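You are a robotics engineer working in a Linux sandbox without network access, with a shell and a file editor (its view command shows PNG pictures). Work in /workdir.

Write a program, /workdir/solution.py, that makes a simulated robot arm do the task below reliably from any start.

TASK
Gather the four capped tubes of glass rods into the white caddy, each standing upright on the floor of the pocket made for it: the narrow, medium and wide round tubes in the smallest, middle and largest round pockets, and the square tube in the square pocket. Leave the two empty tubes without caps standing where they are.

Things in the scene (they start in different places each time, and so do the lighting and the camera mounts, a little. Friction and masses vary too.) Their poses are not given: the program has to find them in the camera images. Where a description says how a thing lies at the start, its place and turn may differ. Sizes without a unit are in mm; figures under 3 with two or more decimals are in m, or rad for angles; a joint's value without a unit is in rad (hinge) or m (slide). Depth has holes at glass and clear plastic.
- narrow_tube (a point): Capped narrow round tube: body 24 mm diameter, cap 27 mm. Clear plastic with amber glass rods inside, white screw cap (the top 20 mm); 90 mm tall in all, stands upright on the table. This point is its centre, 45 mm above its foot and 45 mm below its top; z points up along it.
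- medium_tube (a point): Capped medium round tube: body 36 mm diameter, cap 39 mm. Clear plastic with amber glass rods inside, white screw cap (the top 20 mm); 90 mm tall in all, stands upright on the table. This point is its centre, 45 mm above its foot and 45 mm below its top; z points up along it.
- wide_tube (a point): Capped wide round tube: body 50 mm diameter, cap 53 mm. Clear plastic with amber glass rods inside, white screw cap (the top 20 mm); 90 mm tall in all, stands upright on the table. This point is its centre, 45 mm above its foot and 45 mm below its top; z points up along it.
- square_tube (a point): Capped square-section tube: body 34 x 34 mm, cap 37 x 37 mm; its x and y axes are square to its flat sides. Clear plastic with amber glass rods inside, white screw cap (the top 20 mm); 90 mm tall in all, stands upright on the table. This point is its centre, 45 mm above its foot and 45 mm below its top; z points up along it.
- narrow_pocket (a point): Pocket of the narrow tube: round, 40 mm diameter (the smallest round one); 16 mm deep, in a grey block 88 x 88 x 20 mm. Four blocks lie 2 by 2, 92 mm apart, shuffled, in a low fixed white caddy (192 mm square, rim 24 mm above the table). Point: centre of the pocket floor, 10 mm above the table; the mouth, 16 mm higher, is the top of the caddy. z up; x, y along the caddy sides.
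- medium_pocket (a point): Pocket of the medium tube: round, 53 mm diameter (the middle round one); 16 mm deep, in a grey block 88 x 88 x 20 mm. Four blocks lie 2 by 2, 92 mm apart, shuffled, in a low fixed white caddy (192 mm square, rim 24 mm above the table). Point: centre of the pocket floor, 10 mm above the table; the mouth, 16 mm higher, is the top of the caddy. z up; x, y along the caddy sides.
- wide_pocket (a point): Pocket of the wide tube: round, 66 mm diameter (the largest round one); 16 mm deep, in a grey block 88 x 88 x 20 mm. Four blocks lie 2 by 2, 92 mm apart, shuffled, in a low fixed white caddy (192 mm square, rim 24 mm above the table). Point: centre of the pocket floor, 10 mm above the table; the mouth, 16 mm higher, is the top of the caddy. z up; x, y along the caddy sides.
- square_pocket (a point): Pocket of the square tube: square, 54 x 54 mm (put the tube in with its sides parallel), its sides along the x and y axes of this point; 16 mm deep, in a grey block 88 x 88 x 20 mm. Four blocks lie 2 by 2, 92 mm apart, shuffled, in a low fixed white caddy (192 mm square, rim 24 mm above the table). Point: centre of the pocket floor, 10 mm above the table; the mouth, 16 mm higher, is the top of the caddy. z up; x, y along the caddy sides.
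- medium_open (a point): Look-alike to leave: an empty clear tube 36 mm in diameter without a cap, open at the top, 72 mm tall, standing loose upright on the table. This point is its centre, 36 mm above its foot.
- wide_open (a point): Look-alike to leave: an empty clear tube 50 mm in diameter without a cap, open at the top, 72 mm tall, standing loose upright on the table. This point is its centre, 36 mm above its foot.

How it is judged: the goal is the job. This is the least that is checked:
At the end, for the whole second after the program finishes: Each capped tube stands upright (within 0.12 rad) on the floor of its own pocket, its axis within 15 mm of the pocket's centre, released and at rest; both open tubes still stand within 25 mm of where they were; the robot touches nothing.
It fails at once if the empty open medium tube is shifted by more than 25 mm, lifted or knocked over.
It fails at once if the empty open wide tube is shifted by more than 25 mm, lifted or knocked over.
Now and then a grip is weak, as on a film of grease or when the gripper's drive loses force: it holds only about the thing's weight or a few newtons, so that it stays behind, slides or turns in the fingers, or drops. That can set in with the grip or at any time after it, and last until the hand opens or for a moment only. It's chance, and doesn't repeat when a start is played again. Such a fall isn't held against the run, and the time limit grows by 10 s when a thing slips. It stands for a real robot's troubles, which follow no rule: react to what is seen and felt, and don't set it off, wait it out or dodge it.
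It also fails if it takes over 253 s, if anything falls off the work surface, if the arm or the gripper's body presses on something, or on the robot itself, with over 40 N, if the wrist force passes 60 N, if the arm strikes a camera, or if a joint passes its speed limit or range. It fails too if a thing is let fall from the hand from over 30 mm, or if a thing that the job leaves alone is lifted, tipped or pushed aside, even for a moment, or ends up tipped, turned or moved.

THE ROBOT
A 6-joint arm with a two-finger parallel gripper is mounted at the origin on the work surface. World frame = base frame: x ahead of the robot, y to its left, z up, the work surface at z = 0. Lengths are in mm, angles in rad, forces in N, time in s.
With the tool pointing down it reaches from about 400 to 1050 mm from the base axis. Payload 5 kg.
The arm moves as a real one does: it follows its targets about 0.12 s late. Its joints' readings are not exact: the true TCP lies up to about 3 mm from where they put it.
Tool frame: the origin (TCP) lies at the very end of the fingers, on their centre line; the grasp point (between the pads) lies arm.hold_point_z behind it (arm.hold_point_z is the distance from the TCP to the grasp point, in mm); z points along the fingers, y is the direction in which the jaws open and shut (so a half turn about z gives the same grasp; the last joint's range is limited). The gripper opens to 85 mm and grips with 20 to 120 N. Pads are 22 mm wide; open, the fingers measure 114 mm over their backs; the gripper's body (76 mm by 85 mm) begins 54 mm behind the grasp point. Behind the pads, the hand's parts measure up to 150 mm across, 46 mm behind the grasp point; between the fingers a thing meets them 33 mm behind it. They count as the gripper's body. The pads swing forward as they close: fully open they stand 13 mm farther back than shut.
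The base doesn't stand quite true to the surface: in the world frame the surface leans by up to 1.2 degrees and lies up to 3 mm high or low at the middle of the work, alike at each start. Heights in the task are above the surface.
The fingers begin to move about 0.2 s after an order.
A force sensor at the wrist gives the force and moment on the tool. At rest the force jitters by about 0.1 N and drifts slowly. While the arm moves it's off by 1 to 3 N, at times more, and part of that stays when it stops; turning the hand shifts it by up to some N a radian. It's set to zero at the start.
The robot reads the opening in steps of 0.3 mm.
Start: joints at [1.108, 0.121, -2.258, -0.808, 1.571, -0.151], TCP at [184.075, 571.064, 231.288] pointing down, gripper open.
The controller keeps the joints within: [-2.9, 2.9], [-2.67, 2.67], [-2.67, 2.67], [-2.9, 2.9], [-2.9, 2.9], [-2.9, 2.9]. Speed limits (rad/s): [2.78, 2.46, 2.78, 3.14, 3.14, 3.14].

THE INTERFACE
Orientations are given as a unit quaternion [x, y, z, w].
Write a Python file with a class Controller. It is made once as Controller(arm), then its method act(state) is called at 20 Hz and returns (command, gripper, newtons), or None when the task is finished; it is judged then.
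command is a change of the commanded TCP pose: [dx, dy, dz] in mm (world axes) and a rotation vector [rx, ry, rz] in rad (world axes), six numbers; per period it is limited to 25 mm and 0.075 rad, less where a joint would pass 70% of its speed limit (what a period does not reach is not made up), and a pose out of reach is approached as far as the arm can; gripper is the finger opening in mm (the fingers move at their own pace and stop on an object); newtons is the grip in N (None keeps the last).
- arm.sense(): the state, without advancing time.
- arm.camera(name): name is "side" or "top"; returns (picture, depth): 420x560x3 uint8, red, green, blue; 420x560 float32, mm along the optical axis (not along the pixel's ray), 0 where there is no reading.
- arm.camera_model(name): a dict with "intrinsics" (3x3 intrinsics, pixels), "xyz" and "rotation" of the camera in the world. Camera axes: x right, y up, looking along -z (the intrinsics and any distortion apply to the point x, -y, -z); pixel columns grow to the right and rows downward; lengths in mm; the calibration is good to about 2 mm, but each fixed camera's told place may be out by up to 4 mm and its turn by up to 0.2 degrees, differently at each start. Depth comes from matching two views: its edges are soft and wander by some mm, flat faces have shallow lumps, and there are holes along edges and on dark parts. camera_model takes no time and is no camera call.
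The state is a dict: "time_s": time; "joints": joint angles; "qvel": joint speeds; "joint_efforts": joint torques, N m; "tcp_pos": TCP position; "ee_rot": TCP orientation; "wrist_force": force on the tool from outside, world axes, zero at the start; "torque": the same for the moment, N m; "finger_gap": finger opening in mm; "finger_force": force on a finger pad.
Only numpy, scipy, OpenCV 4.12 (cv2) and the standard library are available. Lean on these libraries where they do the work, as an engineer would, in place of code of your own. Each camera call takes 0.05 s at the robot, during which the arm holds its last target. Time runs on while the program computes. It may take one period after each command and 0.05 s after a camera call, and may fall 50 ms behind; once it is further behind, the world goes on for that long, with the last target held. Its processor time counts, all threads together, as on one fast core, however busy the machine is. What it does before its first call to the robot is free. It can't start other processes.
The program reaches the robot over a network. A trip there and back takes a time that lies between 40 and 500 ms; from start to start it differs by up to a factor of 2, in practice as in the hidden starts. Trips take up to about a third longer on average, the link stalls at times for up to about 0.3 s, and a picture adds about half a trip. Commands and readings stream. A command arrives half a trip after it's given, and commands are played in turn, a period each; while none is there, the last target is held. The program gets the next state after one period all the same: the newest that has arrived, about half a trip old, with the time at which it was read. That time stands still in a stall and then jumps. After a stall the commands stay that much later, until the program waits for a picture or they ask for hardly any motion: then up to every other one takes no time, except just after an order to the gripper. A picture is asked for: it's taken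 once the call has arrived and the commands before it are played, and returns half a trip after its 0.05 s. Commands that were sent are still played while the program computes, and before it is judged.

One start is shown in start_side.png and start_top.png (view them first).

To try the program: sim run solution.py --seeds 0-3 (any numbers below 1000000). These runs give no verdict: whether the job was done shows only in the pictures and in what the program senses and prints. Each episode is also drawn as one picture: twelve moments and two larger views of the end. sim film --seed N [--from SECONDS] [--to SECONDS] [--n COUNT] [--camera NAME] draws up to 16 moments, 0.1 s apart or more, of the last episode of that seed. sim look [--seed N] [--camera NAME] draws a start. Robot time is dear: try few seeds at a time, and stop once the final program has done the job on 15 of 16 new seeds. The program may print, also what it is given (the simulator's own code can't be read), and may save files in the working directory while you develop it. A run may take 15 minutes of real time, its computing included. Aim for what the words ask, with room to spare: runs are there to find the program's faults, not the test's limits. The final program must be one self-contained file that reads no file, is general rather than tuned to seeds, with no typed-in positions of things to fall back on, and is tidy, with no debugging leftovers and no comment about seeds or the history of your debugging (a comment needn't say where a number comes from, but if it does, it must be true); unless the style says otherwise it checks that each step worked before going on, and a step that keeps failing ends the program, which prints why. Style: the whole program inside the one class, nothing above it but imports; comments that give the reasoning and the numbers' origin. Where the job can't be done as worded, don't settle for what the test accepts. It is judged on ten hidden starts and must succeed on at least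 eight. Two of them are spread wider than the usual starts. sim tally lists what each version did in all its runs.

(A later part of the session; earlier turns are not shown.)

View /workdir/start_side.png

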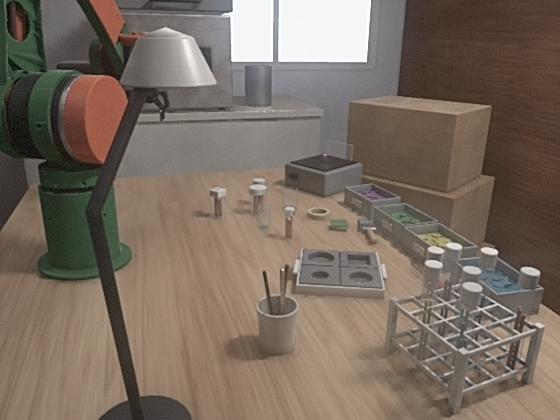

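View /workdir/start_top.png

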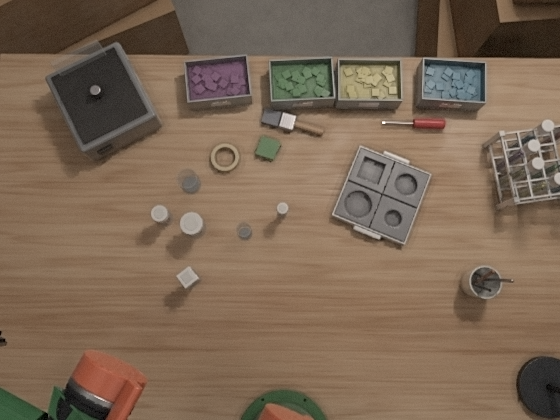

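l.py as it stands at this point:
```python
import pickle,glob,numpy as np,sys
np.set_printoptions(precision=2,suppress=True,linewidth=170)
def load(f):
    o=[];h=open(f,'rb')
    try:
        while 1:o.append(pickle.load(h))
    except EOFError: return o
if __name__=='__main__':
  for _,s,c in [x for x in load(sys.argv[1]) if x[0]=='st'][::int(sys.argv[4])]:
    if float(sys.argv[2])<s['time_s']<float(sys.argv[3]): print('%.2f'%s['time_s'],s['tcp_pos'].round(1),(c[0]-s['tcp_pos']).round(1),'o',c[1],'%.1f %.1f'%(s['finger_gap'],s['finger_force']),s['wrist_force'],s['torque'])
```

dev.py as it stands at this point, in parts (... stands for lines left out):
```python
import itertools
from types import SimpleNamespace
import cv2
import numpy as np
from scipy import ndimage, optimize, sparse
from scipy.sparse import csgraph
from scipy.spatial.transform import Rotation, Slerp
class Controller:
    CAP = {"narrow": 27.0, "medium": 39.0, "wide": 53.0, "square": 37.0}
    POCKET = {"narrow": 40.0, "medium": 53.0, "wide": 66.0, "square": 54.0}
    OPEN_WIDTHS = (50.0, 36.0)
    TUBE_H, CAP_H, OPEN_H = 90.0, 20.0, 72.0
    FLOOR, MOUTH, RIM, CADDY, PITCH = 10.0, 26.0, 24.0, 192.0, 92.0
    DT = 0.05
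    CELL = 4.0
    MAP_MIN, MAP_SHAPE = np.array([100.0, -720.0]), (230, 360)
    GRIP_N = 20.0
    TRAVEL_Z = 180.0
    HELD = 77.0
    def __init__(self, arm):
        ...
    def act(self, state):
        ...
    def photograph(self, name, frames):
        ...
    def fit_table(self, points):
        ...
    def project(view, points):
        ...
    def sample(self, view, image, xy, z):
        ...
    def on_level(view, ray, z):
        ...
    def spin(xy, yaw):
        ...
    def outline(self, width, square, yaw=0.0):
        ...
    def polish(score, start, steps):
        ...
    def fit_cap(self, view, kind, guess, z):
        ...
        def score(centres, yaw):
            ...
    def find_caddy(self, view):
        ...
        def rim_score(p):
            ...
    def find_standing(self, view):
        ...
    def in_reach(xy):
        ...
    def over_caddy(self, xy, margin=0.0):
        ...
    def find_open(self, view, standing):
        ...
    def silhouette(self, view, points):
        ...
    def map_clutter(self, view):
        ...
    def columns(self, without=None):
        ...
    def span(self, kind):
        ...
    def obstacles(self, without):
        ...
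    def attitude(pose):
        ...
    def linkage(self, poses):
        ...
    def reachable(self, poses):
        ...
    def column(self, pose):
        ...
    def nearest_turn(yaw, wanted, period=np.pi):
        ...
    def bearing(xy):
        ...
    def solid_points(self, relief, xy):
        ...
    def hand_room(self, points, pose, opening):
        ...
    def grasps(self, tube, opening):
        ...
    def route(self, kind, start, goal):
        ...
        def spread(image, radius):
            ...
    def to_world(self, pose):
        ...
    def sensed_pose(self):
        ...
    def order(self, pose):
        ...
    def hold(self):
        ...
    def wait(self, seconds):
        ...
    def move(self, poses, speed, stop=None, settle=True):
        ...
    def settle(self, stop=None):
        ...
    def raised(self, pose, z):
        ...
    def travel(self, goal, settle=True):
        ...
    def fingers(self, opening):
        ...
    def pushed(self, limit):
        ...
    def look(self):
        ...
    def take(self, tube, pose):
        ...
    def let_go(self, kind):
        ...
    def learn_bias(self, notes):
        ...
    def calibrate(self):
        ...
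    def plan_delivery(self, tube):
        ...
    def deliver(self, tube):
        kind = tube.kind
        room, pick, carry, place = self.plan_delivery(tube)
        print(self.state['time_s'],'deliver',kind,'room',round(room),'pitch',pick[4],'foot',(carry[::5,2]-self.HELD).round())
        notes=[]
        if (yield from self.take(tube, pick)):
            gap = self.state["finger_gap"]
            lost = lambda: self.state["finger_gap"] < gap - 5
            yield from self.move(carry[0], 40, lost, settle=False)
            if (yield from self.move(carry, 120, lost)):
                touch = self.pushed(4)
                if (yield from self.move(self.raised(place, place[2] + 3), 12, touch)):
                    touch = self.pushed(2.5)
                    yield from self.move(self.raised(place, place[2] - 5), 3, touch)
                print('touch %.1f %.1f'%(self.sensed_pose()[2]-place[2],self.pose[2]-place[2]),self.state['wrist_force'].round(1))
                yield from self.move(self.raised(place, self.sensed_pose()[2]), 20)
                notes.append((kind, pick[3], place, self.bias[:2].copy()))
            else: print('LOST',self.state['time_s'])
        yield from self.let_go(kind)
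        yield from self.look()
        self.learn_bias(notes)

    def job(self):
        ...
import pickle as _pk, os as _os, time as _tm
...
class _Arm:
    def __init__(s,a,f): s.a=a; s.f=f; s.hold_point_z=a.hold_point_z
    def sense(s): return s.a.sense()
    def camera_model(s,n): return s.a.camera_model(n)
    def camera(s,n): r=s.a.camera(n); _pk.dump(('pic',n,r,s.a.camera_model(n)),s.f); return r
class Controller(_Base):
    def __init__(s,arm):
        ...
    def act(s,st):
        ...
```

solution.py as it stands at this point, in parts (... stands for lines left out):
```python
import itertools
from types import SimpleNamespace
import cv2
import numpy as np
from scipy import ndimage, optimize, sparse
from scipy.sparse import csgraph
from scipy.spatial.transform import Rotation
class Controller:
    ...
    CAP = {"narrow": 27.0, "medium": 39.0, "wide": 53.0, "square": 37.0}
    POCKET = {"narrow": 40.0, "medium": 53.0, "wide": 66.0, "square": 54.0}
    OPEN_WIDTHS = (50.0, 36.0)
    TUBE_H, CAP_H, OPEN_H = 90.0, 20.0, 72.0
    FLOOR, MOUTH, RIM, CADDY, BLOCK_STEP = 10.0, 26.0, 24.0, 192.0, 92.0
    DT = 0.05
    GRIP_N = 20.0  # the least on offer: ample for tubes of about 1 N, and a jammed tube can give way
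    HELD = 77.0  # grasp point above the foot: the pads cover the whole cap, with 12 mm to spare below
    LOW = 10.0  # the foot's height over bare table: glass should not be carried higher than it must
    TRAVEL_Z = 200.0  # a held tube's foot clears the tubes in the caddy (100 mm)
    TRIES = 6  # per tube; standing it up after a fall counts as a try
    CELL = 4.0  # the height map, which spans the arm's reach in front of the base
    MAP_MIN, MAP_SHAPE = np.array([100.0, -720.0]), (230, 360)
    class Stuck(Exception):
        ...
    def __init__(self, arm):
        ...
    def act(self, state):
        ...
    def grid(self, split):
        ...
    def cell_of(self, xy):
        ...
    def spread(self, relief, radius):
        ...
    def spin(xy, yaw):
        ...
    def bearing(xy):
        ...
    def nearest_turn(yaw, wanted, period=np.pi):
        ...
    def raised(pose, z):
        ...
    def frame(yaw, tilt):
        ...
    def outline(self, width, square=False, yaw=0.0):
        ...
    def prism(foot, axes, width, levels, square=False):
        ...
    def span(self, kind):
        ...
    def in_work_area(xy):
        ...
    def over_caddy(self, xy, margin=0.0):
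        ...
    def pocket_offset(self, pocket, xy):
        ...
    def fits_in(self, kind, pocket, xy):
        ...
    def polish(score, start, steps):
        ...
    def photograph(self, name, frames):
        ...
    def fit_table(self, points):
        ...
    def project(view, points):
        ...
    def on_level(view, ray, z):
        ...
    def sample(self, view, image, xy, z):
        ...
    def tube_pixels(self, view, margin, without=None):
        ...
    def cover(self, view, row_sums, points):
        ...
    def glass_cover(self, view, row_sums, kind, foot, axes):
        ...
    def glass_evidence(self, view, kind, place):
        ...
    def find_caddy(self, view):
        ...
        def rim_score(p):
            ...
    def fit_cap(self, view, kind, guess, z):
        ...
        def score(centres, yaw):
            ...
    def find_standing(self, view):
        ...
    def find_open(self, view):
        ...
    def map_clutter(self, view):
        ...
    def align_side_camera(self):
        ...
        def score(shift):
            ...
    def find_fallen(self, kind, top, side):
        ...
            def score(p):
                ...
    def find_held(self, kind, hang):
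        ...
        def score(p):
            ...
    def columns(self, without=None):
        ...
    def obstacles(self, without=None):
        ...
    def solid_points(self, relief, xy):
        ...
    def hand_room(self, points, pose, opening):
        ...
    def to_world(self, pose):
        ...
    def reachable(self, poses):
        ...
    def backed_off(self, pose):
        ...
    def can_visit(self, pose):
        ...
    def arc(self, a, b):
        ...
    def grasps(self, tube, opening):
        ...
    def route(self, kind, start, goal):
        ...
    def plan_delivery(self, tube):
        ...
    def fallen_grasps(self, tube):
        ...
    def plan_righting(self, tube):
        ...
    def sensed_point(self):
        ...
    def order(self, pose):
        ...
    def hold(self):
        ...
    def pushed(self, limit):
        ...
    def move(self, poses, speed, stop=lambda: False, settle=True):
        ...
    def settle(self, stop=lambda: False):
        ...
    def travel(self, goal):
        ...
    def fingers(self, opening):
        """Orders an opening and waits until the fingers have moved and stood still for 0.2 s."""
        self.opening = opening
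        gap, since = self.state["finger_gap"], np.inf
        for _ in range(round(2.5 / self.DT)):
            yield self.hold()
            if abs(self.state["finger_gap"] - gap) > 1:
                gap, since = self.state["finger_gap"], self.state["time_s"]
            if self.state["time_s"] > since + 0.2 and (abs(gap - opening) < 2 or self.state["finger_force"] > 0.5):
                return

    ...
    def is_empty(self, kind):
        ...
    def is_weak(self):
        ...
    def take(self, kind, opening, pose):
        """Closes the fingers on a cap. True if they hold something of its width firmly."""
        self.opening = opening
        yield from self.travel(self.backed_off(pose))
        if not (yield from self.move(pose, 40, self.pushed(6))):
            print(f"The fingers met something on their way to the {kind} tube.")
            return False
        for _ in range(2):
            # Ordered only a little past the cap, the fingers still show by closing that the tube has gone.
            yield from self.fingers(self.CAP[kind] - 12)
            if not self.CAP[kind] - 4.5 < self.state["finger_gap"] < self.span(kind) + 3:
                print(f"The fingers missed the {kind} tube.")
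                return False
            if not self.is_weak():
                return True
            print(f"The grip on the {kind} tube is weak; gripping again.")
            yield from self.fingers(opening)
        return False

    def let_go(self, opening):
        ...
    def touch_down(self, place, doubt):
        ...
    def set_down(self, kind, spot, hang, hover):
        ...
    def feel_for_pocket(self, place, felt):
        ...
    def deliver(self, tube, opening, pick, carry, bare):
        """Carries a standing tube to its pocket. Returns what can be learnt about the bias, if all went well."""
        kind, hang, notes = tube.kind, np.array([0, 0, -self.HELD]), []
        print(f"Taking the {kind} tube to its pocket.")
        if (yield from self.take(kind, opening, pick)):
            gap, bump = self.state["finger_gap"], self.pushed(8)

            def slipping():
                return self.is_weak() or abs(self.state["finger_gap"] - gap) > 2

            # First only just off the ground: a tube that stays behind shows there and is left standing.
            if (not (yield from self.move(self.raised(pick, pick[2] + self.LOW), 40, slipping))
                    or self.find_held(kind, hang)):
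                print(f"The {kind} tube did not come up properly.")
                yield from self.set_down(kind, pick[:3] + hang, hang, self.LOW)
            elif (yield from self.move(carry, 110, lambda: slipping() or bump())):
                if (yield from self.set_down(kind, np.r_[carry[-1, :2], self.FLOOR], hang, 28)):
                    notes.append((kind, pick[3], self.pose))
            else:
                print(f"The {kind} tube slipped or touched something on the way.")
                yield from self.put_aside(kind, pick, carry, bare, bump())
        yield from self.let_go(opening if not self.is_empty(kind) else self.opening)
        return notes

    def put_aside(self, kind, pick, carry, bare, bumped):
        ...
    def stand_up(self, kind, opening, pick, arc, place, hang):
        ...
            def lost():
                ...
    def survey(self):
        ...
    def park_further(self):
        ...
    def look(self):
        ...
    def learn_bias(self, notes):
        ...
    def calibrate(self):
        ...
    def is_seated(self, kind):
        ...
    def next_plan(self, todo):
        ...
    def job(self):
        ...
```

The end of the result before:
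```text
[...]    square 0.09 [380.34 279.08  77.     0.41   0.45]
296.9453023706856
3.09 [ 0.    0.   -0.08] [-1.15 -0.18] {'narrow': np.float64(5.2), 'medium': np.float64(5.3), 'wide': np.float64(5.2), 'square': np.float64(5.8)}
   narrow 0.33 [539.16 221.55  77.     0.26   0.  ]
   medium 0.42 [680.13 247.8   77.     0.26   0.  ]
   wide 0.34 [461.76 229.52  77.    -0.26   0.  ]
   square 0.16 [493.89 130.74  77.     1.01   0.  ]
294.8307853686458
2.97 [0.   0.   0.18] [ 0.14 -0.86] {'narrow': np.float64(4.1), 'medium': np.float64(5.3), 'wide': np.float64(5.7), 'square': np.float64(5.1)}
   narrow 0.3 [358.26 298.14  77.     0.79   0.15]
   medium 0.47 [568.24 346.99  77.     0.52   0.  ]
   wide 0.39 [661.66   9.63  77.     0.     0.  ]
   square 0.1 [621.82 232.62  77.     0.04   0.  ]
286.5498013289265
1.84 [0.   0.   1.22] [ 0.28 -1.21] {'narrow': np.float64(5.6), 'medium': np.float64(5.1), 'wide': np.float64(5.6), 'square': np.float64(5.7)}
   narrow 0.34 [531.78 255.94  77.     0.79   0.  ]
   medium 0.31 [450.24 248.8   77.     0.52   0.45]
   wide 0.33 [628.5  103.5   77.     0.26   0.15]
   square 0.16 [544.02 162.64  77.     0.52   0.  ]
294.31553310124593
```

```bash
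cd /workdir; python3 - <<'E'
s=open('solution.py').read()
s=s.replace('''            gap, bump = self.state["finger_gap"], self.pushed(8)
''','''            gap = self.state["finger_gap"]
''').replace('''            if (not (yield from self.move(self.raised(pick, pick[2] + self.LOW), 40, slipping))
                    or self.find_held(kind, hang)):
''','''            lifted = yield from self.move(self.raised(pick, pick[2] + self.LOW), 40, slipping)
            bump = self.pushed(8)
            if not lifted or self.find_held(kind, hang):
''').replace('''        self.opening = opening
        gap, since = self.state["finger_gap"], np.inf
''','''        self.opening = opening
        gap, since = self.state["finger_gap"], np.inf
        if abs(gap - opening) < 1:
            return
''')
open('solution.py','w').write(s)
E
cat solution.py devtail.py > dev.py; time sim run dev.py --seeds 4-7
```

```text
seed 4: ran (139.39 s, 3.93 s of it while the program computed)
  peaks (forces smoothed over 0.04 s; joint_speed as a share of its limit): {'wrist_N': 13.41, 'joint_speed': 0.38}
  printed:
    /workdir/data/r19503_10404.pkl
      bias [4.2 0.8 0.1] [ 0.2 -1. ] 24.0083
    Taking the wide tube to its pocket.
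      held 33.4 (array([ 2.13, -0.74,  0.01]), np.float64(260.6), np.float64(254.7))
      held 37.5 (array([ 1.23,  0.39, -0.  ]), np.float64(412.6), np.float64(399.1))
      touch 43.6 0.6 4
    Taking the square tube to its pocket.
      held 58.4 (array([ 0.04,  0.43, -0.  ]), np.float64(164.3), np.float64(163.6))
      held 64.8 (array([ 0.7 , -0.46, -0.02]), np.float64(273.8), np.float64(250.3))
      touch 70.4 -0.6 2
    Taking the narrow tube to its pocket.
      held 84.7 (array([0., 0., 0.]), np.float64(84.9), np.float64(84.9))
      held 95.4 (array([-0.01,  0.34, -0.03]), np.float64(1.9), np.float64(-1.4))
      touch 100.4 0.6 2
    Taking the medium tube to its pocket.
      held 115.5 (array([ 0.01,  0.04, -0.  ]), np.float64(125.5), np.float64(125.0))
      held 124.8 (array([ 0.46,  1.11, -0.03]), np.float64(51.4), np.float64(39.9))
      touch 130.3 -0.5 2
    All four tubes stand in their pockets; mm off centre: narrow 2.0, medium 1.8, wide 1.6, square 1.8
seed 5: ran (133.78 s, 3.44 s of it while the program computed)
  peaks (forces smoothed over 0.04 s; joint_speed as a share of its limit): {'wrist_N': 24.22, 'joint_speed': 0.27}
  printed:
    /workdir/data/r19503_10406.pkl
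      bias [1.6 0.4 1.5] [ 0.3 -1.2] 24.9167
    Taking the wide tube to its pocket.
      held 34.5 (array([0.22, 0.03, 0.  ]), np.float64(250.0), np.float64(249.6))
      held 39.8 (array([ 0.01,  0.51, -0.  ]), np.float64(403.7), np.float64(402.2))
      touch 46.1 0.6 4
    Taking the square tube to its pocket.
      held 61.4 (array([ 0.77,  0.01, -0.01]), np.float64(195.2), np.float64(193.7))
      held 67.6 (array([ 1.38, -0.73,  0.01]), np.float64(313.9), np.float64(304.1))
      touch 73.0 0.2 2
    Taking the medium tube to its pocket.
      held 87.8 (array([0., 0., 0.]), np.float64(147.1), np.float64(147.1))
      held 93.7 (array([ 0.03, -0.47,  0.01]), np.float64(31.3), np.float64(28.1))
      touch 99.3 -0.3 2
    Taking the narrow tube to its pocket.
      held 113.8 (array([-0.02, -0.27,  0.  ]), np.float64(1.3), np.float64(1.3))
      held 119.8 (array([ 0.01,  0.86, -0.02]), np.float64(25.0), np.float64(23.2))
      touch 125.2 0.2 2
    All four tubes stand in their pockets; mm off centre: narrow 1.4, medium 1.4, wide 2.6, square 1.1
seed 6: ran (143.52 s, 3.55 s of it while the program computed)
  peaks (forces smoothed over 0.04 s; joint_speed as a share of its limit): {'wrist_N': 21.24, 'joint_speed': 0.29}
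  printed:
    /workdir/data/r19503_10409.pkl
      bias [2.3 0.9 2.9] [ 1.1 -2.8] 26.4333
    Taking the square tube to its pocket.
      held 37.2 (array([ 0.45, -0.12,  0.03]), np.float64(230.7), np.float64(228.8))
      held 41.8 (array([-0.37,  1.09,  0.01]), np.float64(291.8), np.float64(284.9))
      touch 48.6 0.4 4
    Taking the medium tube to its pocket.
      held 64.5 (array([-0.04, -0.35,  0.  ]), np.float64(171.3), np.float64(170.9))
      held 69.3 (array([ 0.24, -1.58, -0.01]), np.float64(109.7), np.float64(106.2))
      touch 75.0 -0.0 2
    Taking the wide tube to its pocket.
      held 90.7 (array([ 1.09, -0.01,  0.03]), np.float64(152.6), np.float64(151.9))
      held 96.1 (array([0.01, 0.98, 0.02]), np.float64(310.3), np.float64(303.0))
      touch 102.4 -0.6 2
    Taking the narrow tube to its pocket.
      held 118.0 (array([ 1.76, -0.9 , -0.  ]), np.float64(87.3), np.float64(79.9))
      held 127.9 (array([ 0.13,  0.19, -0.  ]), np.float64(108.3), np.float64(107.1))
      touch 134.1 -0.7 2
    All four tubes stand in their pockets; mm off centre: narrow 2.0, medium 1.7, wide 0.9, square 0.7
seed 7: ran (148.72 s, 2.97 s of it while the program computed)
  peaks (forces smoothed over 0.04 s; joint_speed as a share of its limit): {'wrist_N': 14.01, 'joint_speed': 0.27}
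  printed:
    /workdir/data/r19503_10412.pkl
      bias [ 2.7  1.8 -1.6] [-0.7  0.1] 26.3333
    Taking the narrow tube to its pocket.
      held 36.4 (array([ 0.07, -0.52,  0.  ]), np.float64(106.8), np.float64(106.2))
      held 42.5 (array([0.2 , 1.26, 0.03]), np.float64(171.2), np.float64(159.5))
      touch 49.1 0.6 4
    Taking the wide tube to its pocket.
      held 65.8 (array([-0.07,  0.46,  0.01]), np.float64(193.8), np.float64(192.5))
      held 73.4 (array([ 0.  ,  1.61, -0.01]), np.float64(425.4), np.float64(416.1))
      touch 79.2 -0.1 2
    Taking the medium tube to its pocket.
      held 95.9 (array([-0.1 ,  0.02,  0.02]), np.float64(54.2), np.float64(52.4))
      held 103.6 (array([ 1.16,  0.18, -0.  ]), np.float64(72.0), np.float64(71.2))
      touch 109.4 -0.1 2
    Taking the square tube to its pocket.
      held 125.0 (array([ 0.03,  0.24, -0.  ]), np.float64(154.6), np.float64(154.5))
      held 132.9 (array([ 0.4 ,  1.08, -0.02]), np.float64(217.5), np.float64(211.3))
      touch 139.0 -0.2 2
    All four tubes stand in their pockets; mm off centre: narrow 2.7, medium 1.5, wide 2.5, square 2.1
seed 4 drawn, picture: /workdir/pics/film_17_4.png
seed 5 drawn, picture: /workdir/pics/film_17_5.png
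seed 6 drawn, picture: /workdir/pics/film_17_6.png
seed 7 drawn, picture: /workdir/pics/film_17_7.png
4 run

real	3m17.131s
user	0m0.074s
sys	0m0.019s
```

```bash
cd /workdir; cat > topple.py <<'E'
_Dev=Controller
class Controller(_Dev):
    def job(s):
        yield from s.survey(); yield from s.calibrate()
        rng=np.random.default_rng(int(s.caddy.xy[0]*0+round(s.caddy.yaw*10)+round(s.caddy.xy[1]/20)+100+SALT))
        for kind in KINDS(rng):
            if kind not in s.standing: continue
            plan=s.plan_delivery(s.standing[kind])
            if plan is None: continue
            L=plan.gi_frame.f_locals; pick,carry,bare=L['pick'],L['carry'],L['bare']
            yield from s.take(kind,L['opening'],pick)
            oncaddy=rng.random()<PC
            if oncaddy: i=int(np.argmax(s.over_caddy(carry[:,:2],-rng.uniform(5,40))))
            else:
                free=ndimage.distance_transform_edt(s.obstacles(kind)<50)[s.cell_of(carry)]*bare
                i=int(np.argmax(free*rng.uniform(.7,1,len(free))))
            yield from s.move(carry[:i+1],130)
            for _ in range(100):
                p=carry[i].copy(); p[3]+=rng.uniform(-2,2); t=rng.choice([-1,1])*(0.75 if kind in('wide',) else 0.6); p[4]+=t; p[2]+=-4 if not oncaddy else -9
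                if s.reachable(np.linspace(carry[i],p,8)) and s.can_visit(p) and s.arc(s.backed_off(p),s.park) is not None: break
            q=carry[i].copy(); q[3]=p[3]
            yield from s.move([q,p],100)
            print('TOPPLE',kind,oncaddy,p.round(2),round(s.state['time_s'],1))
            yield from s.let_go(s.CAP[kind]+30)
            yield from s.look()
            for _ in range(3):
                if not s.fallen or s.state['time_s']>215: break
                t0=_tm.process_time(); plan=s.plan_righting(next(iter(s.fallen.values()))); print('plan',round(_tm.process_time()-t0,1),plan and [plan.gi_frame.f_locals[k].round(2) for k in('pick','place')])
                if plan is None: return
                yield from plan
                yield from s.look()
                print('RESULT',kind in s.standing,round(s.state['time_s'],1))
            if s.state['time_s']>190: break
SALT=0;PC=0.4
KINDS=lambda rng: sorted(Controller.CAP,key=lambda k:rng.random())
E
cat solution.py devtail.py topple.py > devt.py; time sim run devt.py --seeds 8-11
```

```text
seed 8: ran (212.65 s, 8.05 s of it while the program computed)
  peaks (forces smoothed over 0.04 s; joint_speed as a share of its limit): {'wrist_N': 22.49, 'joint_speed': 0.52}
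  printed:
    /workdir/data/r19717_16697.pkl
      bias [ 0.6  1.7 -0.7] [0.6 0.8] 24.1917
    TOPPLE narrow False [ 6.6831e+02 -8.0000e+01  8.3000e+01  5.9000e-01 -6.0000e-01] 39.7
      fallen 45.5 namespace(kind='narrow', cap=array([644.17816316, -97.12497537,  13.70785633]), heading=np.float64(3.7672198411295414), tilt=np.float64(1.5493398764632222))
    plan 0.1 [array([644.18, -97.12,  29.89,  -2.52,   0.75]), array([ 344.12, -282.6 ,   80.35,   -3.06,   -0.8 ])]
    The narrow tube has fallen; standing it up.
      held 63.0 (array([-1.02,  0.93,  0.02]), np.float64(229.4), np.float64(201.5))
      touch 69.5 0.8 6
    RESULT True 77.6
    TOPPLE square False [ 6.5375e+02 -9.6000e+01  1.1400e+02  1.0800e+00  6.0000e-01] 91.6
    TOPPLE wide True [ 579.67 -143.75  109.      1.7     0.75] 112.7
      fallen 118.5 namespace(kind='wide', cap=array([486.06547277, -39.45228148,  26.50364848]), heading=np.float64(1.8520647654820466), tilt=np.float64(1.5703866393783739))
    plan 0.1 [array([486.07, -39.45,  26.5 ,   1.85,   0.  ]), array([ 591.88, -449.16,   26.5 ,   -0.65,    0.  ])]
    The wide tube has fallen; turning it round.
      touch 140.9 -0.5 5
      fallen 147.8 namespace(kind='wide', cap=array([ 592.20932248, -448.49110676,   25.51644226]), heading=np.float64(5.640406944971801), tilt=np.float64(1.5564938577412557))
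    RESULT False 147.8
    plan 0.2 [array([ 592.21, -448.49,   28.94,   -0.64,    0.  ]), array([ 5.9192e+02, -4.4919e+02,  2.9920e+01, -6.5000e-01,  1.0000e-02])]
    The wide tube has fallen; turning it round.
      touch 170.5 -2.2 5
      fallen 177.5 namespace(kind='wide', cap=array([ 591.92064874, -449.64598793,   25.87063855]), heading=np.float64(5.621294348230201), tilt=np.float64(1.554946038607079))
    RESULT False 177.5
    plan 0.2 [array([ 591.92, -449.65,   29.3 ,   -0.66,    0.  ]), array([ 5.9192e+02, -4.4919e+02,  2.9920e+01, -6.5000e-01,  2.0000e-02])]
    The wide tube has fallen; turning it round.
      touch 200.8 -1.9 5
      fallen 207.9 namespace(kind='wide', cap=array([ 592.25833023, -448.64645012,   25.68690999]), heading=np.float64(5.649756871997136), tilt=np.float64(1.5493442209984958))
    RESULT False 207.9
seed 9: stopped at 111.38 s: the force at the wrist passed 60 N (111.38 s, 2.88 s of it while the program computed)
  peaks (forces smoothed over 0.04 s; joint_speed as a share of its limit): {'wrist_N': 60.54, 'joint_speed': 0.5}
  printed:
    /workdir/data/r19717_16700.pkl
      bias [-4.6 -1.   0.8] [-2.9 -0.9] 24.3083
    TOPPLE medium True [ 525.27 -153.01  109.     -2.1     0.6 ] 42.4
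      fallen 49.4 namespace(kind='medium', cap=array([ 502.62339229, -190.8198323 ,   45.50634667]), heading=np.float64(4.189100434217972), tilt=np.float64(1.551959116388792))
    plan 0.1 [array([ 502.62, -190.82,   57.64,   -2.09,    0.75]), array([ 387.96, -273.99,   80.23,   -2.97,   -0.8 ])]
    The medium tube has fallen; standing it up.
      held 66.4 (array([-0.91, -0.53,  0.01]), np.float64(258.2), np.float64(250.2))
      touch 72.2 2.0 6
    RESULT True 80.2
    TOPPLE square False [ 6.3733e+02 -3.2000e+01  1.1068e+02  3.6000e-01 -6.0000e-01] 94.5
seed 10: ran (53.23 s, 2.6 s of it while the program computed)
  peaks (forces smoothed over 0.04 s; joint_speed as a share of its limit): {'wrist_N': 5.69, 'joint_speed': 0.41}
  printed:
    /workdir/data/r19717_16701.pkl
      bias [-0.3 -0.2  3.1] [-0.4 -2.7] 23.1917
    TOPPLE narrow False [389.25 -72.   102.84  -1.79   1.05] 42.7
      fallen 49.4 namespace(kind='narrow', cap=array([ 377.92518641, -112.16994441,   14.11290741]), heading=np.float64(4.47182924511746), tilt=np.float64(1.5445203253919946))
    plan 0.1 None
seed 11: ran (69.71 s, 4.26 s of it while the program computed)
  peaks (forces smoothed over 0.04 s; joint_speed as a share of its limit): {'wrist_N': 7.32, 'joint_speed': 0.52}
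  printed:
    /workdir/data/r19717_16703.pkl
      bias [5.2 0.6 3.7] [ 1.8 -2.6] 23.85
    TOPPLE square False [ 5.5597e+02 -1.3600e+02  1.1400e+02  2.2000e-01 -6.0000e-01] 38.7
    TOPPLE wide False [ 4.8400e+02 -9.9200e+01  1.0679e+02  1.2300e+00 -4.5000e-01] 59.2
      fallen 64.7 namespace(kind='wide', cap=array([ 430.16487571, -114.23721044,   26.72950232]), heading=np.float64(4.1679133539154805), tilt=np.float64(1.5606161108133665))
    plan 0.1 None
seed 8 drawn, picture: /workdir/pics/film_21_8.png
seed 9 drawn, picture: /workdir/pics/film_21_9.png
seed 10 drawn, picture: /workdir/pics/film_21_10.png
seed 11 drawn, picture: /workdir/pics/film_21_11.png
4 run

real	4m59.850s
user	0m0.060s
sys	0m0.006s
```

View /workdir/pics/film_21_8.png

View /workdir/pics/film_21_9.png

View /workdir/pics/film_21_11.png

```bash
cd /workdir; python3 l.py data/r19717_16700.pkl 109.5 112 2
```

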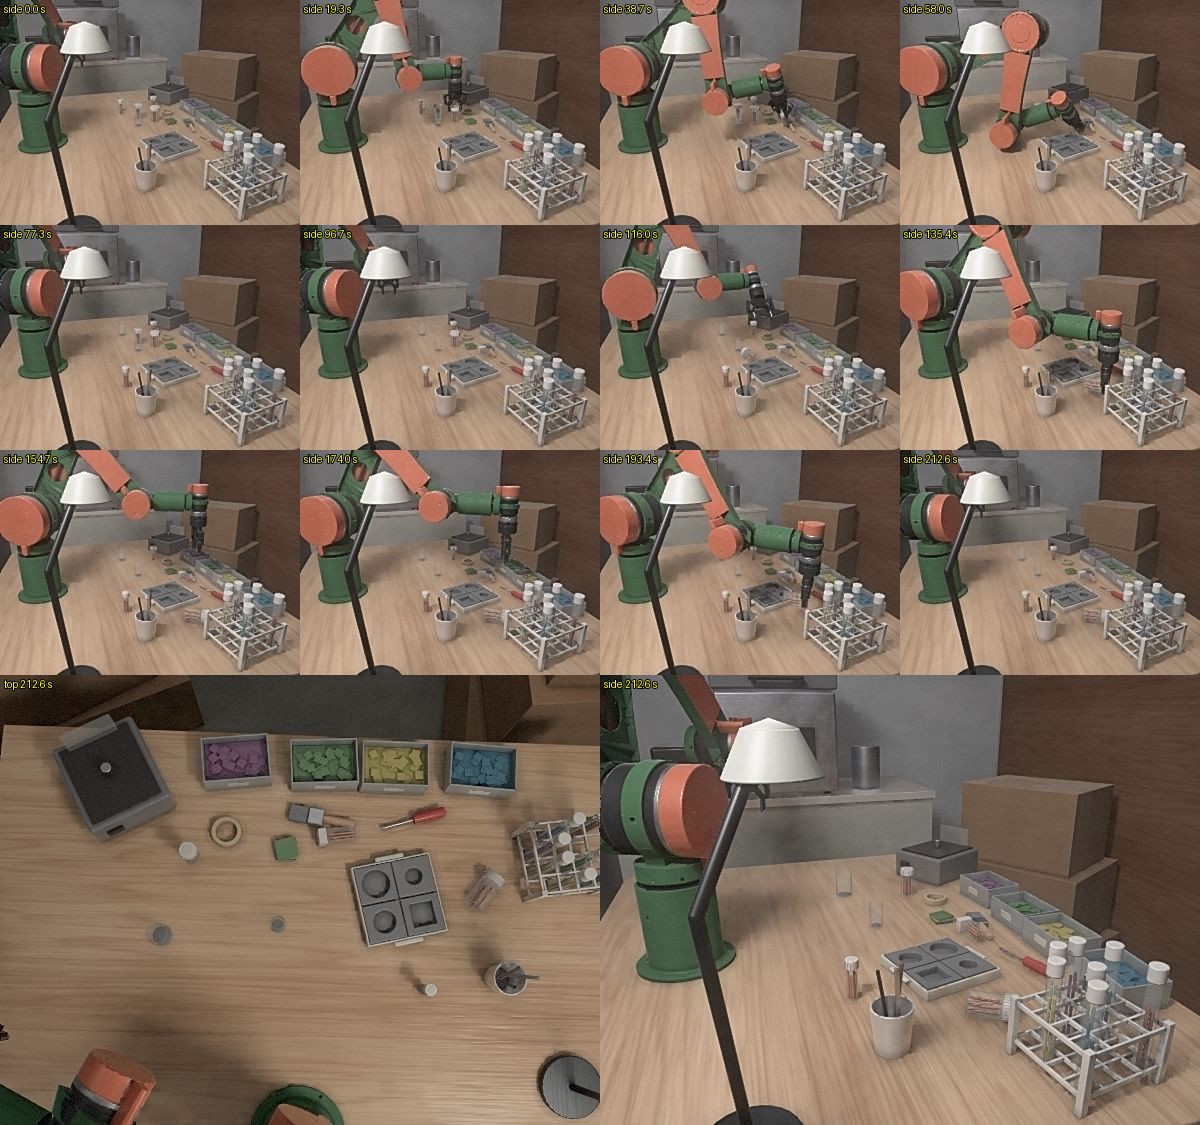

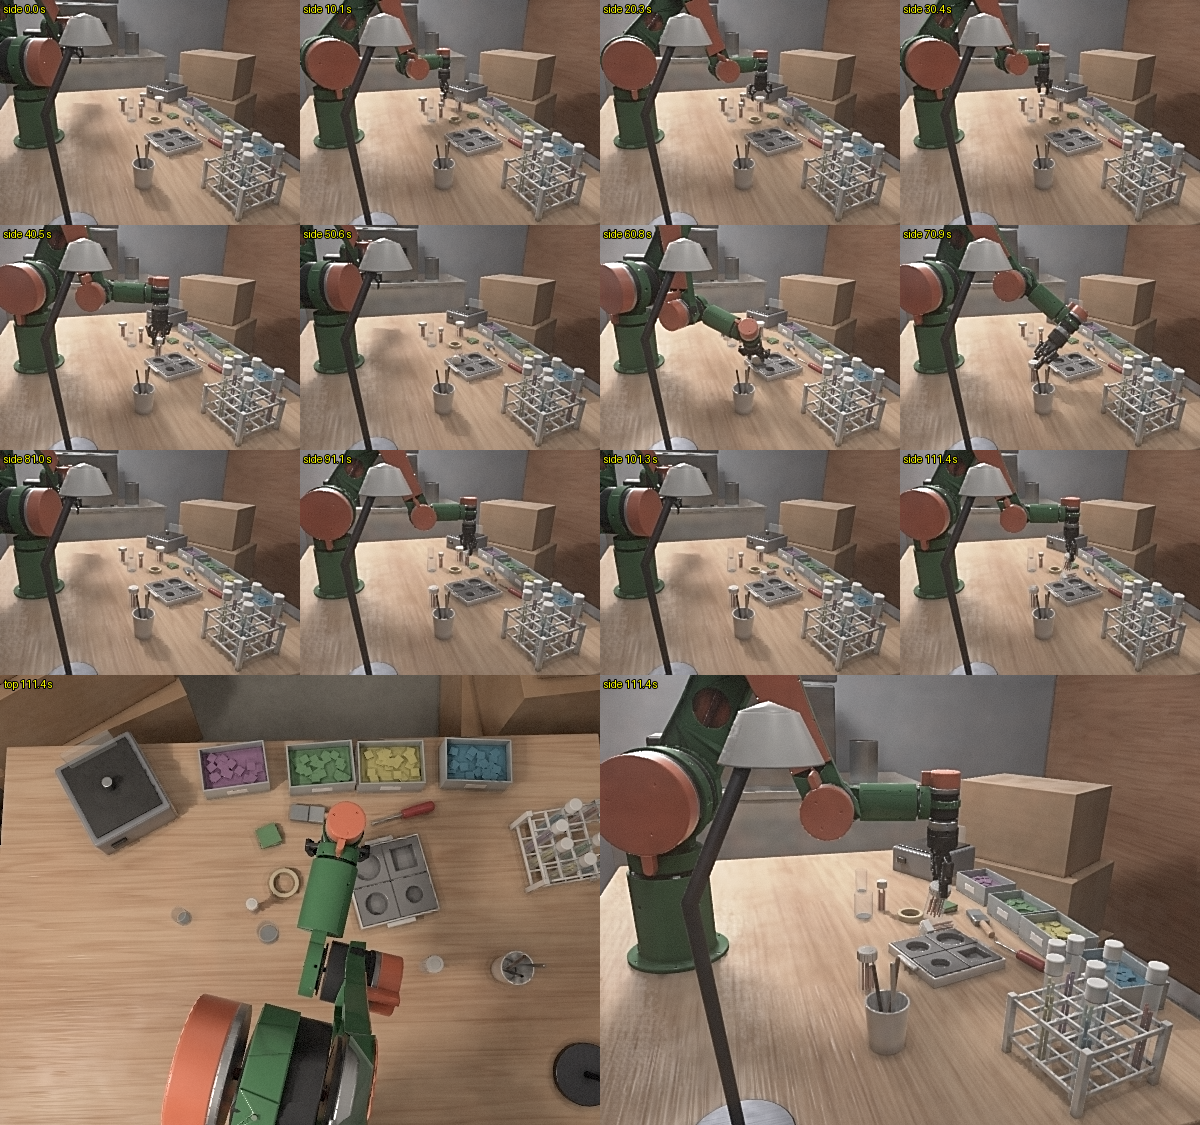

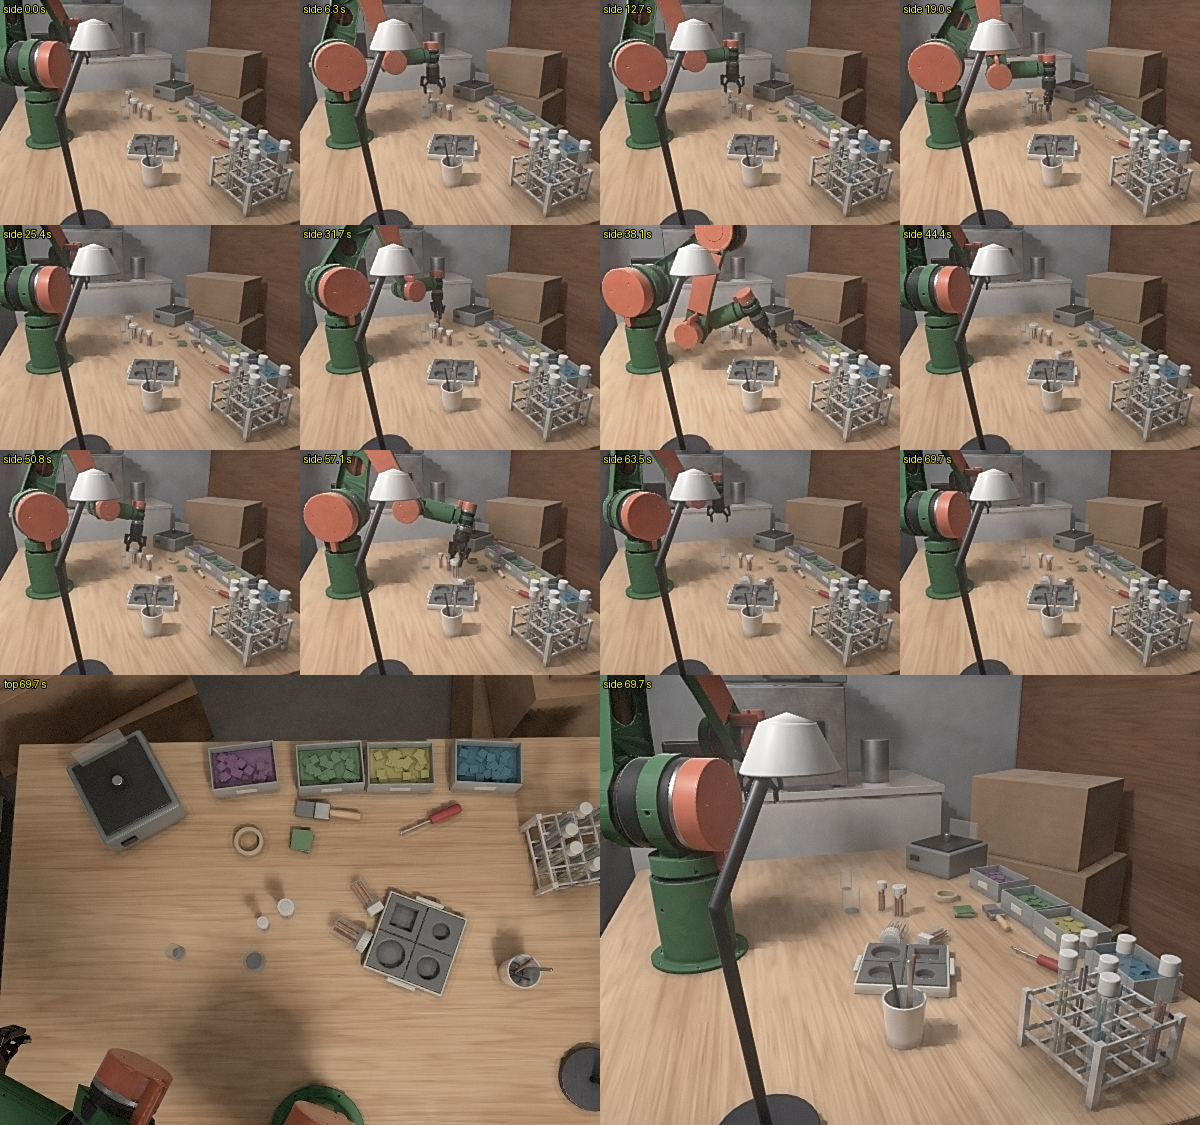

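```text
109.57 [656.  135.6  94.2] [ -0.8 -75.2  -1.1] o 41.0 52.3 21.3 [-0.87  0.27 -1.66] [-0.   -0.01  0.02]
109.66 [655.4 123.9  93.8] [ -0.4 -76.6  -0.9] o 41.0 52.3 21.3 [-0.21 -1.34 -1.44] [-0.01 -0.01  0.01]
109.79 [654.9 106.6  92.7] [ -0.8 -72.   -0.9] o 41.0 52.3 21.3 [-1.    0.28 -2.93] [-0.01 -0.01  0.  ]
109.88 [654.9  95.8  92.4] [ -2.4 -73.   -3.5] o 41.0 52.3 21.3 [-1.07 -0.76 -2.68] [-0.01 -0.02  0.02]
109.98 [655.1  81.8  92.8] [ -5.6 -69.8  -8.5] o 41.0 52.3 21.3 [ 0.3  -1.11 -1.76] [-0.01 -0.01  0.  ]
110.09 [655.3  67.8  93.3] [-10.3 -65.6 -13.5] o 41.0 52.3 21.3 [-0.97  0.09 -2.16] [-0.01 -0.02  0.01]
110.18 [655.4  55.8  93.6] [-15.9 -62.5 -16. ] o 41.0 52.3 21.3 [-0.17  0.17 -1.73] [-0.02 -0.02  0.  ]
110.28 [655.1  43.   93.3] [-21.8 -57.9 -14.7] o 41.0 52.3 21.3 [-0.54 -0.89 -2.78] [-0.01 -0.02  0.01]
110.38 [654.6  31.8  92.8] [-27.7 -55.   -9.8] o 41.0 52.3 21.3 [-0.69 -0.42 -2.07] [-0.02 -0.02  0.01]
110.46 [653.4  22.5  91.1] [-32.7 -54.6  -2. ] o 41.0 52.3 21.3 [-0.5   0.33 -1.02] [-0.01 -0.02  0.01]
110.59 [648.7   8.7  84.1] [-33.1 -50.7   9.8] o 41.0 52.3 21.4 [-0.69 -1.41 -1.29] [ 0.   -0.04  0.02]
110.69 [642.5  -0.6  77.9] [-30.9 -52.4  19. ] o 41.0 52.3 21.4 [-0.9  -0.07 -1.52] [ 0.01 -0.04  0.02]
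110.78 [636.8  -7.7  75.1] [-27.8 -57.5  22.9] o 41.0 52.3 21.4 [-0.51  0.3  -2.73] [ 0.01 -0.03  0.01]
110.88 [629.7 -16.5  76.4] [-21.9 -61.5  21.6] o 41.0 52.3 21.4 [ 0.16  0.49 -2.85] [-0.01 -0.04  0.01]
110.99 [624.  -25.7  84.3] [-16.6 -64.8  13.7] o 41.0 52.3 21.4 [-2.01 -0.13 -3.14] [ 0.07 -0.01  0.01]
111.05 [621.3 -31.   89.5] [-14.  -69.7   8.4] o 41.0 52.3 21.7 [-1.79  7.34 -1.87] [1.68 0.11 0.03]
111.19 [616.5 -43.2 100.1] [ -9.2 -64.6  -2.2] o 41.0 52.3 35.1 [ 0.25 24.1  10.58] [ 5.96 -0.18  0.14]
```

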